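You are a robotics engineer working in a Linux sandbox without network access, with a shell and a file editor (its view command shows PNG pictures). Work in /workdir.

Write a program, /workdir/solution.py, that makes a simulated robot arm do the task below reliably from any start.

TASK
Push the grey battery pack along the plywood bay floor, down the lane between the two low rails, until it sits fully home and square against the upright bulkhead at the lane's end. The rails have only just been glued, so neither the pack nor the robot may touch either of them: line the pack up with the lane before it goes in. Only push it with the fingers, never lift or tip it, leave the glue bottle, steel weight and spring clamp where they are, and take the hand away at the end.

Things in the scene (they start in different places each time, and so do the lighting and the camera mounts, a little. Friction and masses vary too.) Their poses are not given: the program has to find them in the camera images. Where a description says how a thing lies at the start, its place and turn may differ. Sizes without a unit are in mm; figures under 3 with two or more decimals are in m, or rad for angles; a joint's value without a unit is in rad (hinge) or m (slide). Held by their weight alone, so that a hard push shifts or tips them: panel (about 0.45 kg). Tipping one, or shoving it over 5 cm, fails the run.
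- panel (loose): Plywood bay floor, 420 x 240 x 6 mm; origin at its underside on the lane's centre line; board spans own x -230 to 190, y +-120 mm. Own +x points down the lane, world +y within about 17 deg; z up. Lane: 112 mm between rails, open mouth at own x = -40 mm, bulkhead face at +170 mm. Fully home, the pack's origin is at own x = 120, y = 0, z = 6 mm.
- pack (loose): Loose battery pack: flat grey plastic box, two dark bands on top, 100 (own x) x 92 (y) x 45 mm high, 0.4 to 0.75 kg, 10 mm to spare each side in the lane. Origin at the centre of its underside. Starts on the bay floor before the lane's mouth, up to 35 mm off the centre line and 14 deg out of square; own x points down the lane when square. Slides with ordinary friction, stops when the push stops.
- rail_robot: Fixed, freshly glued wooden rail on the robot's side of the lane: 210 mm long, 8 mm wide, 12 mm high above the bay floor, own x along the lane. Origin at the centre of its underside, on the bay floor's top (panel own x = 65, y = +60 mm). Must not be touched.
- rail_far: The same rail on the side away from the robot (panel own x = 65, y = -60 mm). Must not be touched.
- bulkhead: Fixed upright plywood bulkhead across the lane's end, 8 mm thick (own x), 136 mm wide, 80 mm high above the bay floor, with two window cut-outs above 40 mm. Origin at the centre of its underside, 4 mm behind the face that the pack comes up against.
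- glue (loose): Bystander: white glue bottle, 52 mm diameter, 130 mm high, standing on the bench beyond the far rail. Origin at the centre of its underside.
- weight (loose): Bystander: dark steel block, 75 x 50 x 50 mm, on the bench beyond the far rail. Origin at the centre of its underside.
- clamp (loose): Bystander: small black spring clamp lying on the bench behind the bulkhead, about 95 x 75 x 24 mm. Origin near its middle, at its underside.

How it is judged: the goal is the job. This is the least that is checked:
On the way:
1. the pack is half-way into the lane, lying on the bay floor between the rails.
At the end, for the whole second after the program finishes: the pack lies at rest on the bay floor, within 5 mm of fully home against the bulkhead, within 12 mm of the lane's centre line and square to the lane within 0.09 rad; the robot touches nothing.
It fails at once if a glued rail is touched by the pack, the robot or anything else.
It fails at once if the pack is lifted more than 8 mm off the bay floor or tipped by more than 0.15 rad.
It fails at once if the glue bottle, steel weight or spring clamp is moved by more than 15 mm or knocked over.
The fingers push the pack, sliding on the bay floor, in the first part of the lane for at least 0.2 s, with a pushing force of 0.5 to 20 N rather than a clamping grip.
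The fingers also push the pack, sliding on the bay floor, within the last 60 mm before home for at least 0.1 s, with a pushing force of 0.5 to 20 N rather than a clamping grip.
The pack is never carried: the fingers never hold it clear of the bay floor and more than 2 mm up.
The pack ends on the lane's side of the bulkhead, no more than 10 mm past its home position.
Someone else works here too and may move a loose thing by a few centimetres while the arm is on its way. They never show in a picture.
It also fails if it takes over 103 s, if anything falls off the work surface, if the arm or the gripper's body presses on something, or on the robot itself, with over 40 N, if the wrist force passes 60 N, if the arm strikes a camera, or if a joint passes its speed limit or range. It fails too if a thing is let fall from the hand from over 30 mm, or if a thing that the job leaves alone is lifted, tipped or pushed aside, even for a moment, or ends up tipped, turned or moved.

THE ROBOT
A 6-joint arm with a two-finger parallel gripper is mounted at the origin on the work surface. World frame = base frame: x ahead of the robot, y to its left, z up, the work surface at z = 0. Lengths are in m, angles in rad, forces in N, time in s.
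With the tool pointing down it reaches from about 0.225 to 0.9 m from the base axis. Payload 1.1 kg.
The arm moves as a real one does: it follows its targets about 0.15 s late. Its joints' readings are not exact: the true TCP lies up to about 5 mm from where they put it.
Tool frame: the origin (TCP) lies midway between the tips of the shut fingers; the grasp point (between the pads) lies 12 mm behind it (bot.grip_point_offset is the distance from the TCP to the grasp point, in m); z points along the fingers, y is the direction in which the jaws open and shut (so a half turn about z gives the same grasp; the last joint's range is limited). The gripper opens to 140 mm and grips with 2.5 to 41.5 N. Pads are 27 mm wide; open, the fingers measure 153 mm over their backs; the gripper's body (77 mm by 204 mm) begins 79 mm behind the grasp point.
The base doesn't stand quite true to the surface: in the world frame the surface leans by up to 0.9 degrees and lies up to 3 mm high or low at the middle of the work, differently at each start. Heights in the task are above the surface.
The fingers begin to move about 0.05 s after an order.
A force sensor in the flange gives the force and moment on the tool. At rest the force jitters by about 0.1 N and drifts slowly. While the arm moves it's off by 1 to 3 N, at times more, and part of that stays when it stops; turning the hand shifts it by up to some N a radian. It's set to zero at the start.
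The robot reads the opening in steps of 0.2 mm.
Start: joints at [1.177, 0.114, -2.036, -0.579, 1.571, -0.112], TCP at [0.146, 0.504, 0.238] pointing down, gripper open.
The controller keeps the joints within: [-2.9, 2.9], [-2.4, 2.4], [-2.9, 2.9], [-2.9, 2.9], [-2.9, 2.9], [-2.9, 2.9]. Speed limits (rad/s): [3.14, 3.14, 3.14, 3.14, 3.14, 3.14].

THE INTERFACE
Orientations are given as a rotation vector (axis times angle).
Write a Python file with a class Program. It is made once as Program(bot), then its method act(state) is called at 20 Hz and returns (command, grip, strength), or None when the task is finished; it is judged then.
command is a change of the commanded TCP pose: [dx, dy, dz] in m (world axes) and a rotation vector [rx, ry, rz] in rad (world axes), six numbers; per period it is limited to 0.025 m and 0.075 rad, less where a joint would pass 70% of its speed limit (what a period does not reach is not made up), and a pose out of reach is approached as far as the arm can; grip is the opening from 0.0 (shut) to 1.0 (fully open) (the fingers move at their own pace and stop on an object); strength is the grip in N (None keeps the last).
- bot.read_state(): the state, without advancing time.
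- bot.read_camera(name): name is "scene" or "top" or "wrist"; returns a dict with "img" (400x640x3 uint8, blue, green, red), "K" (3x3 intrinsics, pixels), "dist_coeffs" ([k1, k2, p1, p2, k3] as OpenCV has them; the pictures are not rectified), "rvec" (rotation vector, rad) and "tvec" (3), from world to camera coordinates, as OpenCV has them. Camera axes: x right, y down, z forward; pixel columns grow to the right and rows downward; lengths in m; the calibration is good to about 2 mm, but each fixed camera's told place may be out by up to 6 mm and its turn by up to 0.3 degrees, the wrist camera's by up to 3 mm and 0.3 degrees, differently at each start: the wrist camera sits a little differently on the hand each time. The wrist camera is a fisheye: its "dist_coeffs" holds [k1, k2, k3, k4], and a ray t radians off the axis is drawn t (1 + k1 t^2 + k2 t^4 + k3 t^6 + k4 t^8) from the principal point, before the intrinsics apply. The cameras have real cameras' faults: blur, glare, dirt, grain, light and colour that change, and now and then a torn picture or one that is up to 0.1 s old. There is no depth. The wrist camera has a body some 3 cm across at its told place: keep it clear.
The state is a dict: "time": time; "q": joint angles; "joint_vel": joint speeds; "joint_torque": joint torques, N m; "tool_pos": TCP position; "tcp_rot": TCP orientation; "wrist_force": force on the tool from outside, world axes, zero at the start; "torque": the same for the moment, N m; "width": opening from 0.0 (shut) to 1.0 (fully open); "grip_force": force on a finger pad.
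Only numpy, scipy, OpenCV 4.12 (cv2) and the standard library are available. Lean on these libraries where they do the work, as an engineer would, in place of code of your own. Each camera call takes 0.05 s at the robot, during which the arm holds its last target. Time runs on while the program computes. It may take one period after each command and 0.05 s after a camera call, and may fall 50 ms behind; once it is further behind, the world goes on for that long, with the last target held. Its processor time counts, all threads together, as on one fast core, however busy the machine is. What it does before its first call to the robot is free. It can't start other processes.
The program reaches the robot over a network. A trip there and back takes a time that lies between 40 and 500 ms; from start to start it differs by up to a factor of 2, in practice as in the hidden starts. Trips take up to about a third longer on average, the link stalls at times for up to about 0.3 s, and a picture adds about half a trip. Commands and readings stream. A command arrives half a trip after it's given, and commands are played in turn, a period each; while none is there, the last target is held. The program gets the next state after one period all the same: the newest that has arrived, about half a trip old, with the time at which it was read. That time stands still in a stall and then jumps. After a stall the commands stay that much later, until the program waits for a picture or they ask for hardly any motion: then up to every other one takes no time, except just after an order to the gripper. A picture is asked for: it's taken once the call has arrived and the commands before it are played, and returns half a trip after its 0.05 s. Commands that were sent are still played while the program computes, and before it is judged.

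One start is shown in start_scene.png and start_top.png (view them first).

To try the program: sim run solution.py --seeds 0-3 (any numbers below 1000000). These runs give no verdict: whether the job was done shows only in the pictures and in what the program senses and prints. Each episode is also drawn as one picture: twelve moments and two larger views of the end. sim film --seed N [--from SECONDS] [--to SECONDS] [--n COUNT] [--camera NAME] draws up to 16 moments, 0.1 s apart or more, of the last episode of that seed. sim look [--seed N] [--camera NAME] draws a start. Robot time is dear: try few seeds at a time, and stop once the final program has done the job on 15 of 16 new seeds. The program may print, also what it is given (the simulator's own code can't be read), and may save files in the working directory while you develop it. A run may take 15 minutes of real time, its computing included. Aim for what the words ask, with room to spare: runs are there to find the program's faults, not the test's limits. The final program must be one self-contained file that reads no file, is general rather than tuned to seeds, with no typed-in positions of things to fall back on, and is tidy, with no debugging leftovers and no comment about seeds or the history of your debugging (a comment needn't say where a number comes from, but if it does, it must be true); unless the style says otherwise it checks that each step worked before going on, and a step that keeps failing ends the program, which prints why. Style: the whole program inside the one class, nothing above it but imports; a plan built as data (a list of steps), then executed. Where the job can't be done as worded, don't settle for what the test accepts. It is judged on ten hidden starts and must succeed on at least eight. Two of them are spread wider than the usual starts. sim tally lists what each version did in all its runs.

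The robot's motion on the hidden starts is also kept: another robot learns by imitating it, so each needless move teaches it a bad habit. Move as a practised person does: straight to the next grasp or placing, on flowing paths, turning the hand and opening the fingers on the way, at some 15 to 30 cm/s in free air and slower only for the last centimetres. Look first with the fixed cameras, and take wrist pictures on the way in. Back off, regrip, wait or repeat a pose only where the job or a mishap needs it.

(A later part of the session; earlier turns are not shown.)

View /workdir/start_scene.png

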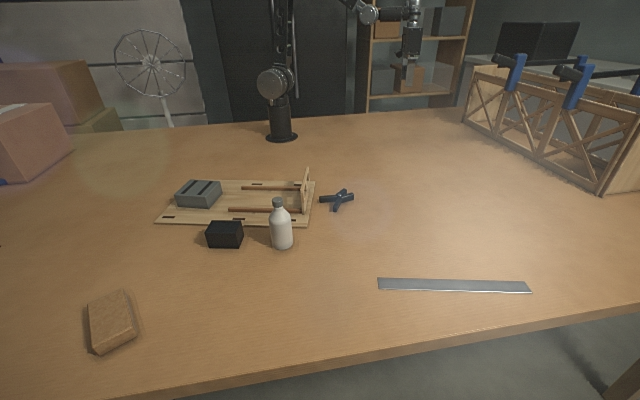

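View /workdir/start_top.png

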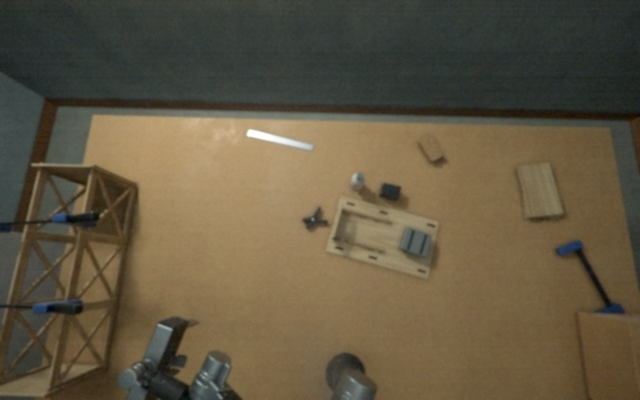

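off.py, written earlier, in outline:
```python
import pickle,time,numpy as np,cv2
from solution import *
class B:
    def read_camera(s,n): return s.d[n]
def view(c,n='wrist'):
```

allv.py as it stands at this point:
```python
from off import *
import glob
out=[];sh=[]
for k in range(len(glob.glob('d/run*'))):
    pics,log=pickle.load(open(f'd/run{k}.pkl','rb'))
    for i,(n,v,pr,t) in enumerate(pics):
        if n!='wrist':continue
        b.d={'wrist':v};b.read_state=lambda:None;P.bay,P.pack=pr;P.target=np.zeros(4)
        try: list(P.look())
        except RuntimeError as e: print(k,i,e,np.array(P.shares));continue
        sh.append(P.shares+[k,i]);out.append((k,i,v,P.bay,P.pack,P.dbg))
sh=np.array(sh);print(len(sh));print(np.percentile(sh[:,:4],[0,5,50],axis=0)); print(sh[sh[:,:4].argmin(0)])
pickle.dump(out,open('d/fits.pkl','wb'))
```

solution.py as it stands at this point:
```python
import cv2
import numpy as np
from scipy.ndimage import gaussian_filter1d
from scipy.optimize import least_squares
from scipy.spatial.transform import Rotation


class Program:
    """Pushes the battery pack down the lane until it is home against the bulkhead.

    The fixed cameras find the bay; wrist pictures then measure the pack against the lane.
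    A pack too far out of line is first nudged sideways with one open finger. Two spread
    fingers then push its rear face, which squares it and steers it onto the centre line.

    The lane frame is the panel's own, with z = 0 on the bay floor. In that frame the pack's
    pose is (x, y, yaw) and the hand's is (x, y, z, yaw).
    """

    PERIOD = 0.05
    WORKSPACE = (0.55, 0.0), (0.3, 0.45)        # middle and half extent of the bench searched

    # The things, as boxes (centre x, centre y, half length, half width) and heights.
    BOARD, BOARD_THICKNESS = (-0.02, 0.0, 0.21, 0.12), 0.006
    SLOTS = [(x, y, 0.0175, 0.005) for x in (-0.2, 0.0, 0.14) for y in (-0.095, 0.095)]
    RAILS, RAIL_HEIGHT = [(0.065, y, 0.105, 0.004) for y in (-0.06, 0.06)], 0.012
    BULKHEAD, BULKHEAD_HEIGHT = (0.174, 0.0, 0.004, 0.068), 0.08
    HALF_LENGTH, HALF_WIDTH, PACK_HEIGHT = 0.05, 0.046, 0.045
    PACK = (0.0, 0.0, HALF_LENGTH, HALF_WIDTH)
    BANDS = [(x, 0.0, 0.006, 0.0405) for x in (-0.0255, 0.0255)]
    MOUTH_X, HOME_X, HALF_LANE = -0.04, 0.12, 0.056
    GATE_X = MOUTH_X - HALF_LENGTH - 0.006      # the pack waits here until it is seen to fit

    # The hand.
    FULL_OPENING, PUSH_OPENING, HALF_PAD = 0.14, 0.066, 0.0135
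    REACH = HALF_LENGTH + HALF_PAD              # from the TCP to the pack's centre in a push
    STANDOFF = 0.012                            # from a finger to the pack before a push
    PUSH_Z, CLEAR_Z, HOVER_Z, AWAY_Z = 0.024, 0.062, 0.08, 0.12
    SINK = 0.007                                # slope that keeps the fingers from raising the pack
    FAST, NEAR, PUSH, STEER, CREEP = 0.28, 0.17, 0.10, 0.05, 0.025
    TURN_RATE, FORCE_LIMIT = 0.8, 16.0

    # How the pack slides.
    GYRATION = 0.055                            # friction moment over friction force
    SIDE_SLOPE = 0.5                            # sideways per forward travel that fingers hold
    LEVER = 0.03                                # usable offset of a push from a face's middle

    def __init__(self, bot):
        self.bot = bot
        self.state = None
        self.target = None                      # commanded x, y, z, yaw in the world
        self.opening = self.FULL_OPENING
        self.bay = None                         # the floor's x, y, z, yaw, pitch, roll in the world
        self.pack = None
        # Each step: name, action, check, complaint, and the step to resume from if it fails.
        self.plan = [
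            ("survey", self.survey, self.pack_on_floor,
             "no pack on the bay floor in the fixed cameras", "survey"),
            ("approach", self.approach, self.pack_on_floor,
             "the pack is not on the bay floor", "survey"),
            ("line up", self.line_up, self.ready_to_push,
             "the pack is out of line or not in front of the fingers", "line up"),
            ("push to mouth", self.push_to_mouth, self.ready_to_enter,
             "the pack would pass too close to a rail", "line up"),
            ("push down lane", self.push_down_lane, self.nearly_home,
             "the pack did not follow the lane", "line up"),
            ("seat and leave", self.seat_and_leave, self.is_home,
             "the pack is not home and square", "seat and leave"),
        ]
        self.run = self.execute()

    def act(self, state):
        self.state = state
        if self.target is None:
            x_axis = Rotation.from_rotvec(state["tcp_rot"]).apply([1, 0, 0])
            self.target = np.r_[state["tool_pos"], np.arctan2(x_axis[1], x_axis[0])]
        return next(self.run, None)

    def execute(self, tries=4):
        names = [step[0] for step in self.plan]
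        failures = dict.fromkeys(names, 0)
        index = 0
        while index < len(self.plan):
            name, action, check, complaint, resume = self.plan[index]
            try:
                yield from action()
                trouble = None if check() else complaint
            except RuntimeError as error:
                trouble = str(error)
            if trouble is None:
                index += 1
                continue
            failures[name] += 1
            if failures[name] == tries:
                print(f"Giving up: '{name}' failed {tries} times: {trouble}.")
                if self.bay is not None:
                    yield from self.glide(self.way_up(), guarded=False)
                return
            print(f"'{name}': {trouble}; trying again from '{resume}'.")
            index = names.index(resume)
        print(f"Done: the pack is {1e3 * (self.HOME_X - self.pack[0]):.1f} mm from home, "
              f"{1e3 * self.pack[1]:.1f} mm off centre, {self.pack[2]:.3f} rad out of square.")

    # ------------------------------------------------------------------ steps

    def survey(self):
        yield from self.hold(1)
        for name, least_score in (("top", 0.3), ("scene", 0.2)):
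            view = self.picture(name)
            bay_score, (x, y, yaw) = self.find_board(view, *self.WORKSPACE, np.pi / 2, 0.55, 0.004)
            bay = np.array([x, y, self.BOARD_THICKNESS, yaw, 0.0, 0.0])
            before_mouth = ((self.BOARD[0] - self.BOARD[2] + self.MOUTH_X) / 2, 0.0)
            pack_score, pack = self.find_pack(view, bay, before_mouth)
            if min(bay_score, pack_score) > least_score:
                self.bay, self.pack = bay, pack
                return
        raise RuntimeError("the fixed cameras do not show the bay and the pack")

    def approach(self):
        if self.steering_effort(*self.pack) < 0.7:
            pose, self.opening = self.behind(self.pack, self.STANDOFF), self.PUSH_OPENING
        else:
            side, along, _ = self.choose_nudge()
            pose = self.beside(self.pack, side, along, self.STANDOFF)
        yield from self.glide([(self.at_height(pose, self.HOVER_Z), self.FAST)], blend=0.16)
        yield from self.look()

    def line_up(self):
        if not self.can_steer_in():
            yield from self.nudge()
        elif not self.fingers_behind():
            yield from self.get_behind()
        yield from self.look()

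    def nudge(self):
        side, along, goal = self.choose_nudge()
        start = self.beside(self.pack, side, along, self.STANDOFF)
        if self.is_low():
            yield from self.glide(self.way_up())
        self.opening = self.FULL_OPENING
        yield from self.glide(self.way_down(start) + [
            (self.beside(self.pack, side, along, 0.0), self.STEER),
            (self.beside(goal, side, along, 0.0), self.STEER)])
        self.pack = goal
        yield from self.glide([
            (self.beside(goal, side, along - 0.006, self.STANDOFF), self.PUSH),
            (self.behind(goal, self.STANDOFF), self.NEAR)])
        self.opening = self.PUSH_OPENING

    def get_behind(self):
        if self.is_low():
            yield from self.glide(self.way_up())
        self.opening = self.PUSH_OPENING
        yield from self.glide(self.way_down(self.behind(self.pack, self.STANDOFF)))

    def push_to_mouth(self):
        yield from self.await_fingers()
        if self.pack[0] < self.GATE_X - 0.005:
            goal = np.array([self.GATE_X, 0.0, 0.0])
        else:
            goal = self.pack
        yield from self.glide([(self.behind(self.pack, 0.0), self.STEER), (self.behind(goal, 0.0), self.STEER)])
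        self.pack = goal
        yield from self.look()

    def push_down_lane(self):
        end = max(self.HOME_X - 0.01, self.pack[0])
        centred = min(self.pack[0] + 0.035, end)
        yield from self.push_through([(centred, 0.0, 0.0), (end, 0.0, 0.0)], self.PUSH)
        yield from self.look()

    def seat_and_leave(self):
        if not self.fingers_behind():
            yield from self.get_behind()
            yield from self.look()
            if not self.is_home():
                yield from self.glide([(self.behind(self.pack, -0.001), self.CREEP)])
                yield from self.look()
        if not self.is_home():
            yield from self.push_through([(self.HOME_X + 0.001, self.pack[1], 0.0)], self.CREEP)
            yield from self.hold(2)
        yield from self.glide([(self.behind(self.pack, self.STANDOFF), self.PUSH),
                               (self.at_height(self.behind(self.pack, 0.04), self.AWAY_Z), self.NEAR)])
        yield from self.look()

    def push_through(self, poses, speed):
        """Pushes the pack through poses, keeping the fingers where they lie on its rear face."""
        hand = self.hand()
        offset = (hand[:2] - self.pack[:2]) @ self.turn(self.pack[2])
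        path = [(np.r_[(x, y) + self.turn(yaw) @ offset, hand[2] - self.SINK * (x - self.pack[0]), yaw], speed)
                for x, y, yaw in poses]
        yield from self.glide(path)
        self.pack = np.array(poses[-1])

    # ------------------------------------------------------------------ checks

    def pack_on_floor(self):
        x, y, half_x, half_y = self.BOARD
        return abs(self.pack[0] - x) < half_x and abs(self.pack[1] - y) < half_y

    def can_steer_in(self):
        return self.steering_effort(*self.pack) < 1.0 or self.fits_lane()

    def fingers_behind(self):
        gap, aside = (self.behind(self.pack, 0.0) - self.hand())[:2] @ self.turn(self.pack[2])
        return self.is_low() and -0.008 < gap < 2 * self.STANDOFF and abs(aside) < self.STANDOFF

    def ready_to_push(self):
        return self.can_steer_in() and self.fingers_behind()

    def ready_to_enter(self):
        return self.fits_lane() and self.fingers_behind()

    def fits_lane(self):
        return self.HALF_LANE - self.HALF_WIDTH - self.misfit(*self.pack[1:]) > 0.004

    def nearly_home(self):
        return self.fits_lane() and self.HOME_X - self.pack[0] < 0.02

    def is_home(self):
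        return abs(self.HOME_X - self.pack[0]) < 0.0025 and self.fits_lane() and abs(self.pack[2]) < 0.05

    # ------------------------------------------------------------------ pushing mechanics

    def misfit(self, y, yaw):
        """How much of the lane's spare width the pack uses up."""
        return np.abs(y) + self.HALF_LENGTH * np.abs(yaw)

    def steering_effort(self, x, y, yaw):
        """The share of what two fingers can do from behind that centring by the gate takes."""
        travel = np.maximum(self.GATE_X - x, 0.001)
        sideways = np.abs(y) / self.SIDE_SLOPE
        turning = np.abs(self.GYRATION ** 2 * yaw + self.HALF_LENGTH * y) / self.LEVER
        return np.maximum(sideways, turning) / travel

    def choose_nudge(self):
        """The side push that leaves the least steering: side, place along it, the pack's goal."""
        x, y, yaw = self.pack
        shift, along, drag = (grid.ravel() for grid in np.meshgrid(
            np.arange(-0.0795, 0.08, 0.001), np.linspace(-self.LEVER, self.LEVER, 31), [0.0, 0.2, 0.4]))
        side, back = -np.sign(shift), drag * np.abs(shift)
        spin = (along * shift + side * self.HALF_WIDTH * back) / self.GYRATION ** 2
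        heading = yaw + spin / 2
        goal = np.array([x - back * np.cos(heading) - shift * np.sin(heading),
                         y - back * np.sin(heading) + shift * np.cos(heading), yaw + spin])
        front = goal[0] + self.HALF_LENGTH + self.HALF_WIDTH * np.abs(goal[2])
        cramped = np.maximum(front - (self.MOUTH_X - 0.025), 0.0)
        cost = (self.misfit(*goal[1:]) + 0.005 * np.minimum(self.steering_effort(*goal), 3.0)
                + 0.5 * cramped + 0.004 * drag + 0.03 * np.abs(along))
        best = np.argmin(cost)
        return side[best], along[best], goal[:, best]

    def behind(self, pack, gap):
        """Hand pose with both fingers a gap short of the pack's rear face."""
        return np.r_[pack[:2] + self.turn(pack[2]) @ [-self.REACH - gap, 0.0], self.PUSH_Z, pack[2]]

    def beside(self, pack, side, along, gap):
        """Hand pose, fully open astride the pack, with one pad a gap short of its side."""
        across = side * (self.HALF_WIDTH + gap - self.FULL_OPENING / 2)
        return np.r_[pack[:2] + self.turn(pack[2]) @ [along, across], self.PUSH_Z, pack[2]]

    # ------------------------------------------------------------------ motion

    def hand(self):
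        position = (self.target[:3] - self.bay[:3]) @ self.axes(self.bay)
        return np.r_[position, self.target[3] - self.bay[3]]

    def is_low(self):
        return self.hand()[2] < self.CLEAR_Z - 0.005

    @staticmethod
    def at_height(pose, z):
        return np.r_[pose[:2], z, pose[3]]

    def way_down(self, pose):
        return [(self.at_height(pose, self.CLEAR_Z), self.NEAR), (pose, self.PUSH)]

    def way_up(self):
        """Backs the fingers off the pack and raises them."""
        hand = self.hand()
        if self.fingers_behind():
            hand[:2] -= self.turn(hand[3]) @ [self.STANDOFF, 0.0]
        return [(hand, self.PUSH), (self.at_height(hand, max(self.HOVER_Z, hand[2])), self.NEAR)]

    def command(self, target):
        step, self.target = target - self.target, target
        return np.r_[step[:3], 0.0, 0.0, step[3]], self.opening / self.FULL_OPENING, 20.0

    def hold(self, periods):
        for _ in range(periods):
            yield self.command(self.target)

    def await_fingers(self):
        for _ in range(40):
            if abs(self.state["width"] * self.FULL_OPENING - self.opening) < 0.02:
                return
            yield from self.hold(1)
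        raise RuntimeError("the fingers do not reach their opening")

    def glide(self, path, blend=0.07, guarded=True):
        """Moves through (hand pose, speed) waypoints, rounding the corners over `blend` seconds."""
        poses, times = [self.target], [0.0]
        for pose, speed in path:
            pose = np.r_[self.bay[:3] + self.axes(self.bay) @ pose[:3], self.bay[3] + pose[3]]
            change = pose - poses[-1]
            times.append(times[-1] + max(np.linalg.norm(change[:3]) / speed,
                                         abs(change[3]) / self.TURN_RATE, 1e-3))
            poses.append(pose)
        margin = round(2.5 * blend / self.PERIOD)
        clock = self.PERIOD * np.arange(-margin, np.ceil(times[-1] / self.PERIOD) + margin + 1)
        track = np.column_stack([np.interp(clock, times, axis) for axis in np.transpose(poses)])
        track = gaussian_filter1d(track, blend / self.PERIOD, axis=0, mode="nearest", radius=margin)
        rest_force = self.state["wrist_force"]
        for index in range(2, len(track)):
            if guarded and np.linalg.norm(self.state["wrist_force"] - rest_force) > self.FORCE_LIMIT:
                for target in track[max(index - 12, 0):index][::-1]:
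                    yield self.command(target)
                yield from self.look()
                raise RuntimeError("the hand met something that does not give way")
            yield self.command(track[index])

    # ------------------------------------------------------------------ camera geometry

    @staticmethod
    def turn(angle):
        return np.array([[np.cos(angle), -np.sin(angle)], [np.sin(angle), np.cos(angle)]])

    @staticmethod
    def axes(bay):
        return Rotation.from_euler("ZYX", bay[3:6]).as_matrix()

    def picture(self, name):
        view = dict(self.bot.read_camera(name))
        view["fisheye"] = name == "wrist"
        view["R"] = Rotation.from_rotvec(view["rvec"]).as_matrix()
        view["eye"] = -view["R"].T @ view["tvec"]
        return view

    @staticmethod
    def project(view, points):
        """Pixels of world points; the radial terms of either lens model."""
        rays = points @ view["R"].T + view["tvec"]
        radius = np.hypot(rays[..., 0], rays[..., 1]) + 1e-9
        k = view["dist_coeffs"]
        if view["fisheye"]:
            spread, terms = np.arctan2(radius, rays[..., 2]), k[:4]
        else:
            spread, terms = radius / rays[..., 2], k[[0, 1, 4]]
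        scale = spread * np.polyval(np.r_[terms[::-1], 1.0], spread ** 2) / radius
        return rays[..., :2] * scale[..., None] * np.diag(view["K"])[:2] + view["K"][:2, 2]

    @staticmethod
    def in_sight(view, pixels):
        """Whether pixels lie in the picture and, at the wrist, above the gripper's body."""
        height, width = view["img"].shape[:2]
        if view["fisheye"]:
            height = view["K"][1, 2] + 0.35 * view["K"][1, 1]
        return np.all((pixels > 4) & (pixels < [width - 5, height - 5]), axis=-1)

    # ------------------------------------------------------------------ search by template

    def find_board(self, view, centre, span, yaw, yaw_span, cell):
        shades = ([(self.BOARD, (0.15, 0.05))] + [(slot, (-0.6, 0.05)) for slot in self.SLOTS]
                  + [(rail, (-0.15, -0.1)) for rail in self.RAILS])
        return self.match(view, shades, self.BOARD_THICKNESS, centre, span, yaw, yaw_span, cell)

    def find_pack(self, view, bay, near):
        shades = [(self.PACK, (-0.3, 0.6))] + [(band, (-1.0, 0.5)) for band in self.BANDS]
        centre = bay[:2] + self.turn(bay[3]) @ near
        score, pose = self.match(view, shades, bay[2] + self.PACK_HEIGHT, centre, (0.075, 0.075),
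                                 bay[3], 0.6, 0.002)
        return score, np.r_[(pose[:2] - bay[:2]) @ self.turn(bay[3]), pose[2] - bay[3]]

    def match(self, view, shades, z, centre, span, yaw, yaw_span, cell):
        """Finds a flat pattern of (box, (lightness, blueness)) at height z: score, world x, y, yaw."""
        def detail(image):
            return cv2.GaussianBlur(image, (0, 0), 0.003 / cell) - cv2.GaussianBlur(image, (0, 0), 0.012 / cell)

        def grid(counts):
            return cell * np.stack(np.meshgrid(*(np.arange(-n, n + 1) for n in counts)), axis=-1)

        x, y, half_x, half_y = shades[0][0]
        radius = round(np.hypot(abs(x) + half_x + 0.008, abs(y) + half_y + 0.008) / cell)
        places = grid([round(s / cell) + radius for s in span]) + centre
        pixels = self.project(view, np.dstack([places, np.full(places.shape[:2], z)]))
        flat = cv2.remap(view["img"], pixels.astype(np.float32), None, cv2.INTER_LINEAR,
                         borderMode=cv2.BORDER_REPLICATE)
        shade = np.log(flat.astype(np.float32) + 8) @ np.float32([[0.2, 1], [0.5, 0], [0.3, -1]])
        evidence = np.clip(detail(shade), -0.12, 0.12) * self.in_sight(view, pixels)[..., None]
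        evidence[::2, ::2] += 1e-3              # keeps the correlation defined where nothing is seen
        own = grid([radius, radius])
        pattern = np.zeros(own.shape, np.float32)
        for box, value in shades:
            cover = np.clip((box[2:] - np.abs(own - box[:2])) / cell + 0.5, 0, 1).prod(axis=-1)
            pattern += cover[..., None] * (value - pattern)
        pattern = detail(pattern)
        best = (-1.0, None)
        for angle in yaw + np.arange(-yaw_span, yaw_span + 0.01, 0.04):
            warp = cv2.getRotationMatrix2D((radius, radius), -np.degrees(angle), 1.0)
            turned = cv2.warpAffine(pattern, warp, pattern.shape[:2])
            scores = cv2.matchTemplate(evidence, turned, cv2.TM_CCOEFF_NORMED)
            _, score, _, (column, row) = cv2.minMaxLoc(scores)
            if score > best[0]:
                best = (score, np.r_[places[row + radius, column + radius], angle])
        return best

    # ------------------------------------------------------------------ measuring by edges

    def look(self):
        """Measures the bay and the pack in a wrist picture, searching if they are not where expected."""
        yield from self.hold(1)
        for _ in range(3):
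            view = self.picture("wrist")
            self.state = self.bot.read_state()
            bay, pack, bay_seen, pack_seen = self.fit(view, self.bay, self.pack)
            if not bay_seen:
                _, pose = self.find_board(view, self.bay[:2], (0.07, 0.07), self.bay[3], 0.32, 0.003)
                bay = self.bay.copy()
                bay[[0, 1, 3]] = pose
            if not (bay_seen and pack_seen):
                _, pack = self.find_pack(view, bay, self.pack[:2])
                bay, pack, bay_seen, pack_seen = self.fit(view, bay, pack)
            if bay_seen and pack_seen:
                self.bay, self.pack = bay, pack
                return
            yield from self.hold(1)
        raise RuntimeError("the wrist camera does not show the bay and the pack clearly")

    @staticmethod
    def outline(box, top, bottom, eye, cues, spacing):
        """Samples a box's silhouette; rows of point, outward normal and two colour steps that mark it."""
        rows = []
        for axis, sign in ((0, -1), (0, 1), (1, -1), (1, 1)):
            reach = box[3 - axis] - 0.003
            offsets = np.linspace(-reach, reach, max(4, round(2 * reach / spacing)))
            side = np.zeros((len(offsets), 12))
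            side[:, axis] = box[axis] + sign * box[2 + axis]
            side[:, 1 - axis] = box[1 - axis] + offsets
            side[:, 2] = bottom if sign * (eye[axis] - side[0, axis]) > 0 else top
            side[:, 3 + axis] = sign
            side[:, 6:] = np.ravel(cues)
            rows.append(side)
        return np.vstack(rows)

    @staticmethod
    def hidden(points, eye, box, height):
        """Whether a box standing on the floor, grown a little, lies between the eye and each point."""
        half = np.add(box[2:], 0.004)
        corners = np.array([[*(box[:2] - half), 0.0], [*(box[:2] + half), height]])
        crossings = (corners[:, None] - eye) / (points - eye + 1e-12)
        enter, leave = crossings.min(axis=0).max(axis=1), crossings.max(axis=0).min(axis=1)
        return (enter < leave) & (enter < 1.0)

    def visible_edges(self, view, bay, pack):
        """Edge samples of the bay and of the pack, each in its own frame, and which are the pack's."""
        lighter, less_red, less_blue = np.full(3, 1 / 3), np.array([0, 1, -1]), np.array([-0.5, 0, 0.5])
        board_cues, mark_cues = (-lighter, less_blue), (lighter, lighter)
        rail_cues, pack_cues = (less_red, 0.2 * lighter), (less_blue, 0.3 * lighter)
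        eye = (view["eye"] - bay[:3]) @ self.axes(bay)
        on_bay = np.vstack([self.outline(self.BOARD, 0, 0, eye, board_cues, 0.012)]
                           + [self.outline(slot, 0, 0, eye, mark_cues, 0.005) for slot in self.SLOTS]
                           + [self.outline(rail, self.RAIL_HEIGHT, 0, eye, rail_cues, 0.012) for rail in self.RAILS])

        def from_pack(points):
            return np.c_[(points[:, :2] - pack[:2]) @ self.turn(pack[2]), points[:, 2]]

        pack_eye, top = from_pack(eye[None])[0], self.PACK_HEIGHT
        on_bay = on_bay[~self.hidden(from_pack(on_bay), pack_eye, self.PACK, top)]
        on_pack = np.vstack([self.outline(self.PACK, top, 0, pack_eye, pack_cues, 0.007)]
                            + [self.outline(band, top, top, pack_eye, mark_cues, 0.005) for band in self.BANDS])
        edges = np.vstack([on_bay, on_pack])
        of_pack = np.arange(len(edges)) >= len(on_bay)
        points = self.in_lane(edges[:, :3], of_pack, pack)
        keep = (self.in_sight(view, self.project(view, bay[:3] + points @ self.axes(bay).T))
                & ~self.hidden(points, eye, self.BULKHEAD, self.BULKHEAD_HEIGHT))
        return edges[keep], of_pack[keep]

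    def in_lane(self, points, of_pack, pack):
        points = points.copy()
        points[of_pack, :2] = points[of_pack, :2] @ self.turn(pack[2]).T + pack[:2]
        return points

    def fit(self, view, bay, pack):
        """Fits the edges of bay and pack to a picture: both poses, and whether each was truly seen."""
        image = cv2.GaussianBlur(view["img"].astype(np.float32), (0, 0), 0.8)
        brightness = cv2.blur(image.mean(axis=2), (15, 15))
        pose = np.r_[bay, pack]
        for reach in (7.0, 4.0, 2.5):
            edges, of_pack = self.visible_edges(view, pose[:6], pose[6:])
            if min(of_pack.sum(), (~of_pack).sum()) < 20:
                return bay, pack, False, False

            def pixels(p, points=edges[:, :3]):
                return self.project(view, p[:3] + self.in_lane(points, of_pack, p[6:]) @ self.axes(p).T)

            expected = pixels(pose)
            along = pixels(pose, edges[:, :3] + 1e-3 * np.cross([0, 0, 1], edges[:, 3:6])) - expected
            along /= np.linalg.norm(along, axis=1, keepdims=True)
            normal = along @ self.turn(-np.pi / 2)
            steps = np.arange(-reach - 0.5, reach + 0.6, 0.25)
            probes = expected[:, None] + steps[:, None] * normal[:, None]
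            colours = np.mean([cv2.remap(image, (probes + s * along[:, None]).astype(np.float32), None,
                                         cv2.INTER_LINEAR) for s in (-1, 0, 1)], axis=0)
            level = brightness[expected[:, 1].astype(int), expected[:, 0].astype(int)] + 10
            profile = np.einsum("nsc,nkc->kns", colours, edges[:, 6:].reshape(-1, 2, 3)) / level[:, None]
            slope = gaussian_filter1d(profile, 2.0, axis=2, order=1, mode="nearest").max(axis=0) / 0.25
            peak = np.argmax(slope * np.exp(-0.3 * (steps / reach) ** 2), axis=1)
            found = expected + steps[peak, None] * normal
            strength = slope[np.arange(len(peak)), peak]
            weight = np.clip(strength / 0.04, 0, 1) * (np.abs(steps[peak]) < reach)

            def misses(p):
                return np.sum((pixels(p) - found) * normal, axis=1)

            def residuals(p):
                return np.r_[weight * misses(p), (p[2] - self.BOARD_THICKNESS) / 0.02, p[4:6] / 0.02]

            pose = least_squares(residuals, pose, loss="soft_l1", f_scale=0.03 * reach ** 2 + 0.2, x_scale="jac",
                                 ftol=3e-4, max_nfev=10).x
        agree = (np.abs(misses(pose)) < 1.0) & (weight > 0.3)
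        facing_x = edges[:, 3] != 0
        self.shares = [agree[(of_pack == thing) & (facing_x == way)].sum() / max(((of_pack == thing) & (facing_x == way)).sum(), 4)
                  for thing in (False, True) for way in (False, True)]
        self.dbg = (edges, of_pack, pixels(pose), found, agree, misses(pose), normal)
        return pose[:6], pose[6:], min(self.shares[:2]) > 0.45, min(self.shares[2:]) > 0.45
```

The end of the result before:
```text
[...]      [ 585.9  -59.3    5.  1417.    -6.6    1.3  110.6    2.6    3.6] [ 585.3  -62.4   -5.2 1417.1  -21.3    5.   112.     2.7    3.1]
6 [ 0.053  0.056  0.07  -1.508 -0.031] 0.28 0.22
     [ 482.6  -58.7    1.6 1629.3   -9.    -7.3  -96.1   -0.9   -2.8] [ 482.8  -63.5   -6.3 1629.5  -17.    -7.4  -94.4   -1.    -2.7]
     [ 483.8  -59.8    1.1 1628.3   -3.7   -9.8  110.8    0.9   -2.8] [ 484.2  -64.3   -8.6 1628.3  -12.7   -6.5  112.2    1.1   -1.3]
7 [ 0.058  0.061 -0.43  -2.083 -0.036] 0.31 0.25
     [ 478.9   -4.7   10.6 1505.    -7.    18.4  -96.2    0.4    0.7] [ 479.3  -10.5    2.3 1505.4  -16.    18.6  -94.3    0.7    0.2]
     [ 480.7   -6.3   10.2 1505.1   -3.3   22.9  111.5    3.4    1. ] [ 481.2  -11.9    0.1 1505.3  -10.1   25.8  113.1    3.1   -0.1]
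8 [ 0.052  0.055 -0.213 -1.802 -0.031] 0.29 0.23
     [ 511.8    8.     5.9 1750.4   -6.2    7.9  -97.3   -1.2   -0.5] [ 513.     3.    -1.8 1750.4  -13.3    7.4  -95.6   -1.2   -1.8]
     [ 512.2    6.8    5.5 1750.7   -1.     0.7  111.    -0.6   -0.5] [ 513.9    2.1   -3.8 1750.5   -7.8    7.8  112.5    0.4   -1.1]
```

```bash
cd /workdir; cat > one.py <<'E'
from off import *
import sys
ims=[]
for a in sys.argv[1:]:
    k,i=map(int,a.split(':'))
    n,v,pr,t=pickle.load(open(f'd/run{k}.pkl','rb'))[0][i]
    r=P.fit(v,*pr);print(r,np.array(P.shares))
    e,op,px,f,ag,m,n=P.dbg;print(m[op&(e[:,3]==0)].round(1))
    ims.append(np.vstack([draw(v,4)[320:950],cv2.resize(v['img'],None,fx=4,fy=4,interpolation=cv2.INTER_CUBIC)[320:950,840:1800]])[:,100:800])
cv2.imwrite('d/a.png',np.hstack(ims))
E
python3 one.py 4:4 7:4 7:8
```

View /workdir/d/a.png

```text
(array([ 0.497,  0.001,  0.001,  1.448, -0.014, -0.003]), array([ 0.111, -0.001, -0.006]), np.True_, np.False_) [0.733 0.962 0.405 0.976]
[-1.9 -1.9 -1.6 -1.6 -1.6 -1.6 -1.6 -1.3 -1.6 -1.3 -1.3 -1.1 -1.3 -2.2 -2.2 -2.5 -2.8 -2.5 -2.5 -2.8 -2.8 -2.8 -2.9 -2.9 -2.9  0.1  0.2  0.4  0.4  0.4 -0.  -0.  -0.
 -0.   0.4  0.4  0.7  0.7 -0.1 -0.1 -0.1 -0.1]
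(array([ 0.481, -0.006,  0.01 ,  1.505, -0.004,  0.022]), array([0.111, 0.003, 0.001]), np.True_, np.False_) [0.833 0.962 0.429 0.952]
[ 0.2  0.2 -0.1 -0.1  0.4  0.4  0.1  0.3  0.1  0.1  0.   0.   0.2 -1.9 -1.9 -1.6 -1.6 -1.9 -1.6 -1.6 -1.6 -1.9 -1.9 -1.9 -1.9  1.1 -1.1 -1.1 -1.1 -0.8  1.1  1.1  1.1
  1.1 -0.7 -0.7 -0.7 -0.7  1.6  1.6  1.4  1.4]
(array([ 0.482, -0.005,  0.01 ,  1.506, -0.003,  0.026]), array([ 0.12 ,  0.004, -0.005]), np.True_, np.False_) [0.857 0.885 0.4   0.986]
[ 0.2  0.2  0.2 -0.1  0.4  0.4  0.1  0.3  0.3  0.   0.2  0.2 -1.6 -1.6 -1.8 -1.6 -1.5 -1.5 -1.8 -1.8 -1.8 -1.8 -1.8  1.2 -1.1 -1.1 -1.1 -1.1  1.5  1.5  1.5  1.5 -0.8
 -0.5 -0.5 -0.5  1.5  1.5  1.5  1.5]
```

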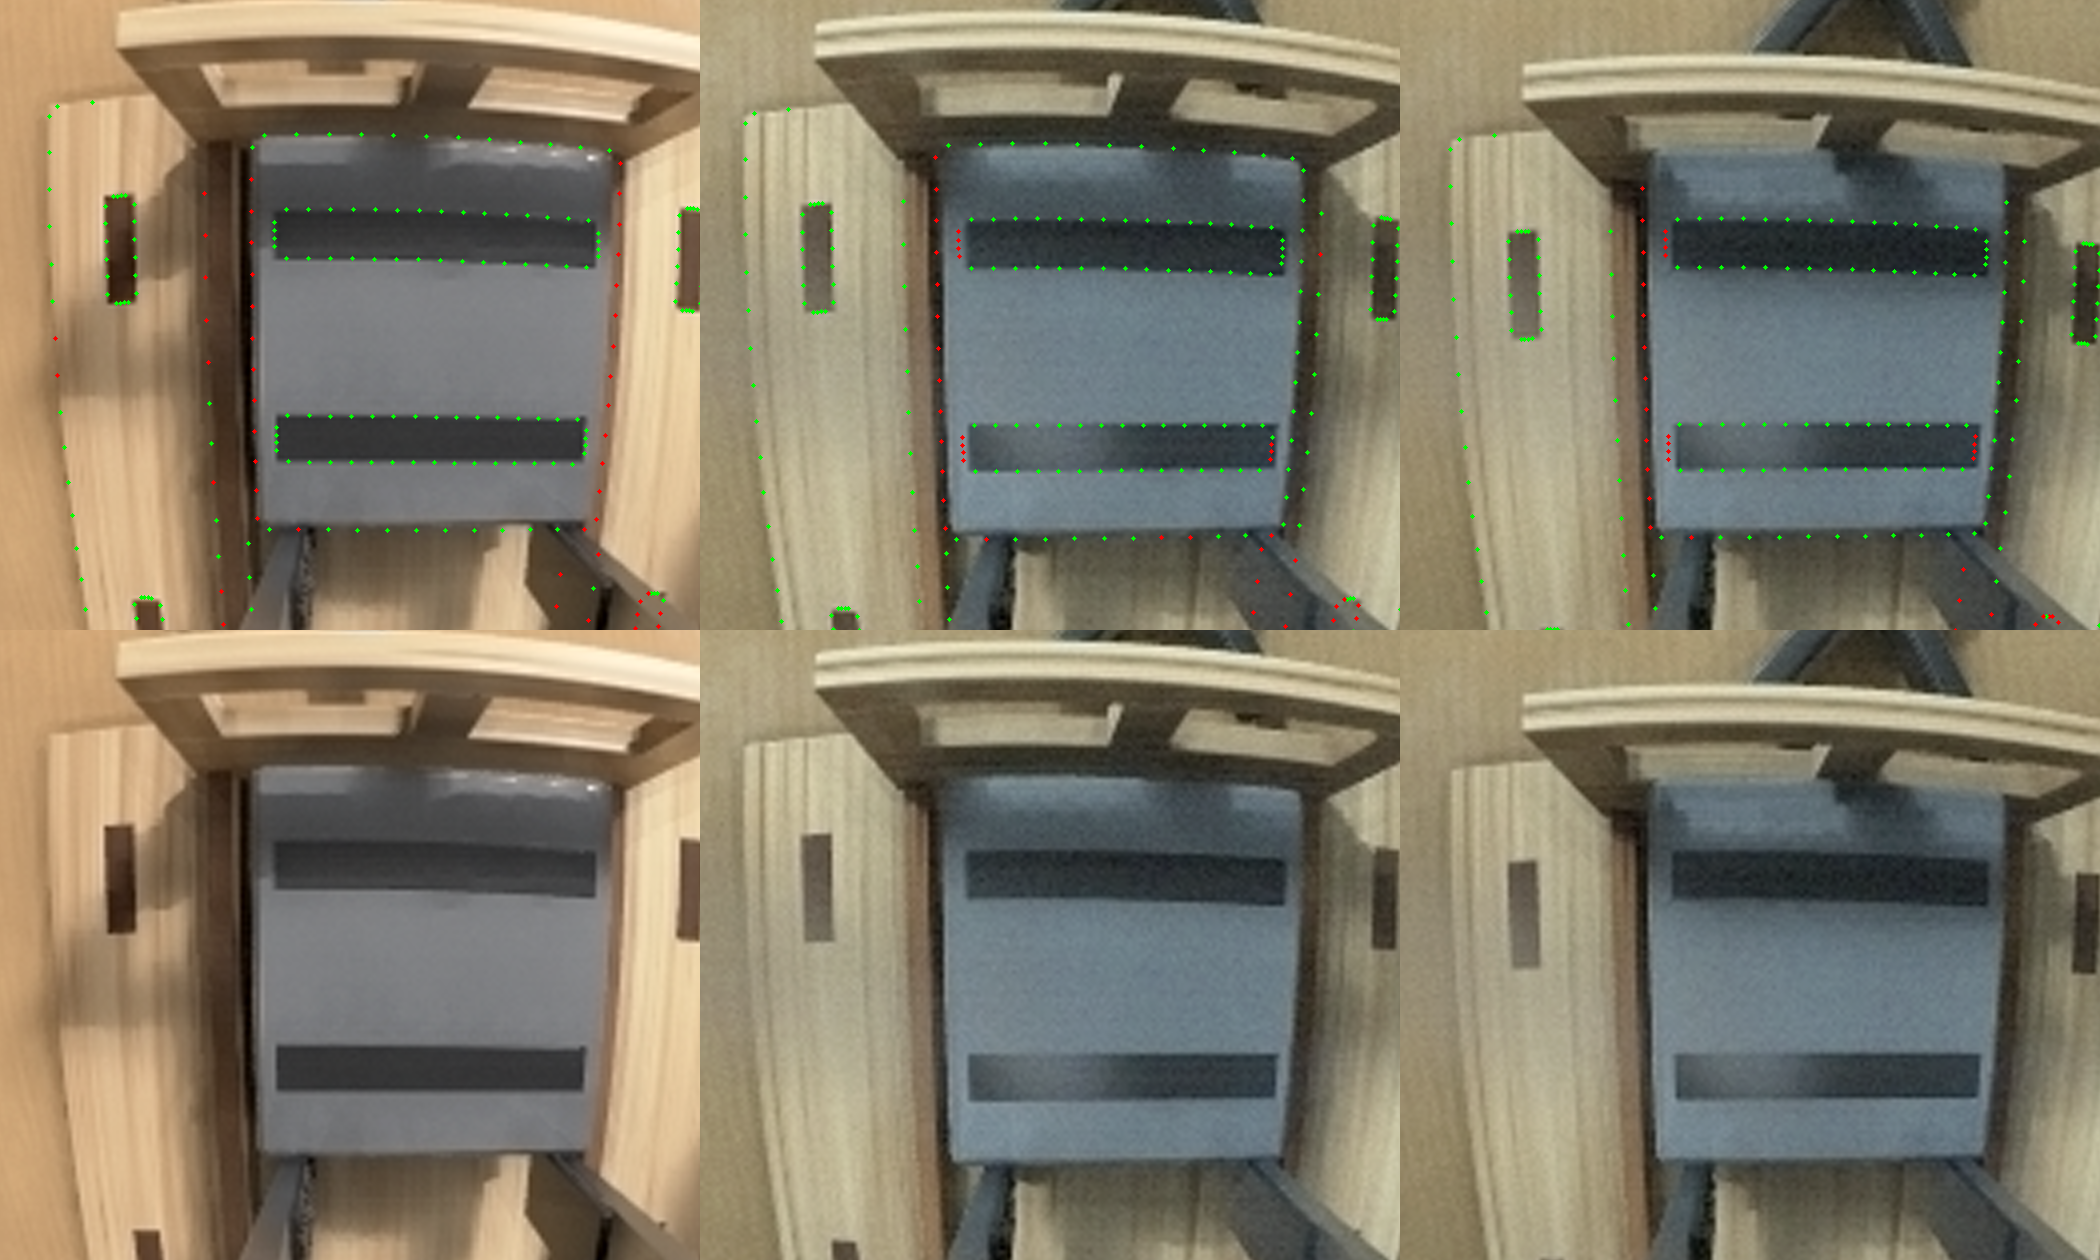

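```bash
cd /workdir; python3 - <<'E'
s=open('solution.py').read()
def rep(a,b):
    global s
    assert s.count(a)==1,(a,s.count(a))
    s=s.replace(a,b)
rep("def outline(box, top, bottom, eye, cues, spacing):","def outline(box, top, bottom, eye, contrast, spacing):")
rep("rows of point, outward normal and two colour steps that mark it.","rows of point, outward normal and colour step outwards.")
rep("np.zeros((len(offsets), 12))","np.zeros((len(offsets), 9))")
rep("side[:, 6:] = np.ravel(cues)","side[:, 6:] = contrast")
rep("\n        board_cues, mark_cues = (-lighter, less_blue), (lighter, lighter)\n        rail_cues, pack_cues = (less_red, 0.2 * lighter), (less_blue, 0.3 * lighter)","")
rep("board_cues","-lighter");rep("rail_cues","less_red");rep("top, 0, pack_eye, pack_cues","top - self.RIM, 0, pack_eye, less_blue");s=s.replace("mark_cues","lighter")
rep('''np.einsum("nsc,nkc->kns", colours, edges[:, 6:].reshape(-1, 2, 3))''','''np.einsum("nsc,nc->ns", colours, edges[:, 6:])''')
rep('''axis=2, order=1, mode="nearest").max(axis=0) / 0.25''','''axis=1, order=1, mode="nearest") / 0.25''')
rep("    PACK = (0.0,","    RIM = 0.002                                 # the pack's rounded rim shows this far below its top\n    PACK = (0.0,")
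rep("min(self.shares[:2]) > 0.45, min(self.shares[2:]) > 0.45","min(self.shares[:2]) > 0.45, self.shares[2] > 0.33 and self.shares[3] > 0.6")
rep('''        end = max(self.HOME_X - 0.01, self.pack[0])''','''        end = max(self.CHECK_X, self.pack[0])''')
rep("self.HOME_X - self.pack[0] < 0.02","self.pack[0] > self.CHECK_X - 0.01")
s=s.replace("nearly_home","on_course")
rep("\n\n    # The hand.","\n    CHECK_X = HOME_X - 0.07                     # the rest of the way home is measured from here\n\n    # The hand.")
rep("""        yield from self.push_through([(centred, 0.0, 0.0), (end, 0.0, 0.0)], self.PUSH)""","""        yield from self.push_through([(centred, self.PUSH), (end, self.PUSH)])""")
rep("""            yield from self.push_through([(self.HOME_X + 0.001, self.pack[1], 0.0)], self.CREEP)
""","""            last_stretch = max(self.HOME_X - 0.008, self.pack[0] + 0.002)
            yield from self.push_through([(last_stretch, self.PUSH), (self.HOME_X + 0.001, self.CREEP)])
""")
a=s.index("    def push_through");b=s.index("    # ------------------------------------------------------------------ checks")
s=s[:a]+'''    def push_through(self, stations):
        """Pushes the pack through (x, speed) on the centre line, the fingers keeping their place on it."""
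        hand = self.hand()
        ahead, aside = (hand[:2] - self.pack[:2]) @ self.turn(self.pack[2])
        yield from self.glide([(np.array([x + ahead, aside, hand[2] - self.SINK * (x - self.pack[0]), 0.0]), speed)
                               for x, speed in stations])
        self.pack = np.array([stations[-1][0], 0.0, 0.0])

'''+s[b:]
open('solution.py','w').write(s)
E
python3 allv.py; python3 - <<'E'
import pickle,numpy as np
np.set_printoptions(precision=1,suppress=True)
for o in pickle.load(open('/workdir/d/fits.pkl','rb')):
    if o[1] in(3,4,5) : print(o[0],o[1],o[3]*1e3,o[4]*1e3)
E
```

```text
102
[[0.664 0.727 0.643 0.845]
 [0.697 0.822 0.812 0.944]
 [0.811 0.9   1.    0.976]]
[[0.664 1.    1.    0.976 5.    4.   ]
 [0.824 0.727 0.8   1.    1.    5.   ]
 [0.81  0.809 0.643 0.845 2.    2.   ]
 [0.81  0.809 0.643 0.845 2.    2.   ]]
0 3 [ 546.6  169.5    5.8 1850.6   -6.2   19.6] [-97.2  -0.5   1. ]
0 4 [ 548.1  168.5    5.3 1849.4    1.6   10.8] [110.6   0.9   0.8]
0 5 [ 547.9  168.8    5.2 1850.5    0.7   11.6] [119.9   1.4  -0.1]
1 3 [ 634.    54.9    3.4 1332.7  -12.8    5.1] [-97.8  -0.2   0.2]
1 4 [ 635.2   53.4    3.5 1332.8   -5.     4.4] [110.4   1.8  -5. ]
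1 5 [ 635.5   54.6    4.1 1331.8    3.9    5.2] [119.2   1.6  -3.5]
2 3 [ 599.3   22.4    7.7 1291.    -9.9   15.6] [-124.    -2.2    4.3]
2 4 [ 599.5   22.     7.4 1289.7   -9.    14.1] [-97.5  -0.8   3.6]
2 5 [ 601.6   20.2    7.6 1291.7   -2.4   15. ] [110.6   3.   -0.7]
3 3 [ 613.5  -74.2    5.4 1330.3    0.4   13.9] [-94.8  -1.1   3.8]
3 4 [ 615.6  -75.9    5.2 1330.8    5.2   16. ] [110.8   2.4   1.8]
3 5 [ 615.   -75.4    5.1 1331.3    7.5   20.5] [119.5   2.9   5.8]
4 3 [ 497.3    2.7    2.1 1448.7  -17.7    9.3] [-94.2  -1.5  -7.1]
4 4 [ 497.9    1.     1.2 1448.6  -12.4    3.8] [111.    0.2  -5.6]
4 5 [ 498.1    1.1    1.4 1448.4  -10.8    7. ] [111.4   0.6  -6.9]
5 3 [ 583.9  -57.9    4.7 1417.6  -14.9    1.5] [-95.4   0.1   3.7]
5 4 [ 585.9  -59.3    5.  1417.2   -8.6    2. ] [110.7   2.7   3.8]
5 5 [ 585.6  -57.8    4.8 1416.5   -5.5    7.3] [119.7   3.2   0.6]
6 3 [ 482.7  -58.7    1.8 1628.9   -8.3   -6. ] [-96.1  -0.8  -1.3]
6 4 [ 483.9  -59.7    1.3 1628.3   -2.9   -7.7] [110.7   1.2  -0.5]
6 5 [ 483.3  -58.4    0.8 1628.2   -2.1   -1.6] [119.6   1.6  -4.1]
7 3 [ 479.    -4.6   10.7 1505.3   -5.7   18.6] [-96.2   0.5   1.4]
7 4 [ 480.7   -6.3   10.2 1504.6   -3.9   23.1] [111.5   2.6   2. ]
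7 5 [ 480.    -5.4   10.7 1507.     5.7   20.4] [119.6   2.7  -3.2]
8 3 [ 511.8    7.9    6.1 1750.4   -5.4    7.8] [-97.2  -1.2  -1.7]
8 4 [ 512.5    6.8    5.4 1750.4   -0.9    4.2] [111.1   0.3  -2.1]
8 5 [ 512.4    8.1    5.2 1751.1    0.1   12.4] [119.6   1.   -3.7]
```

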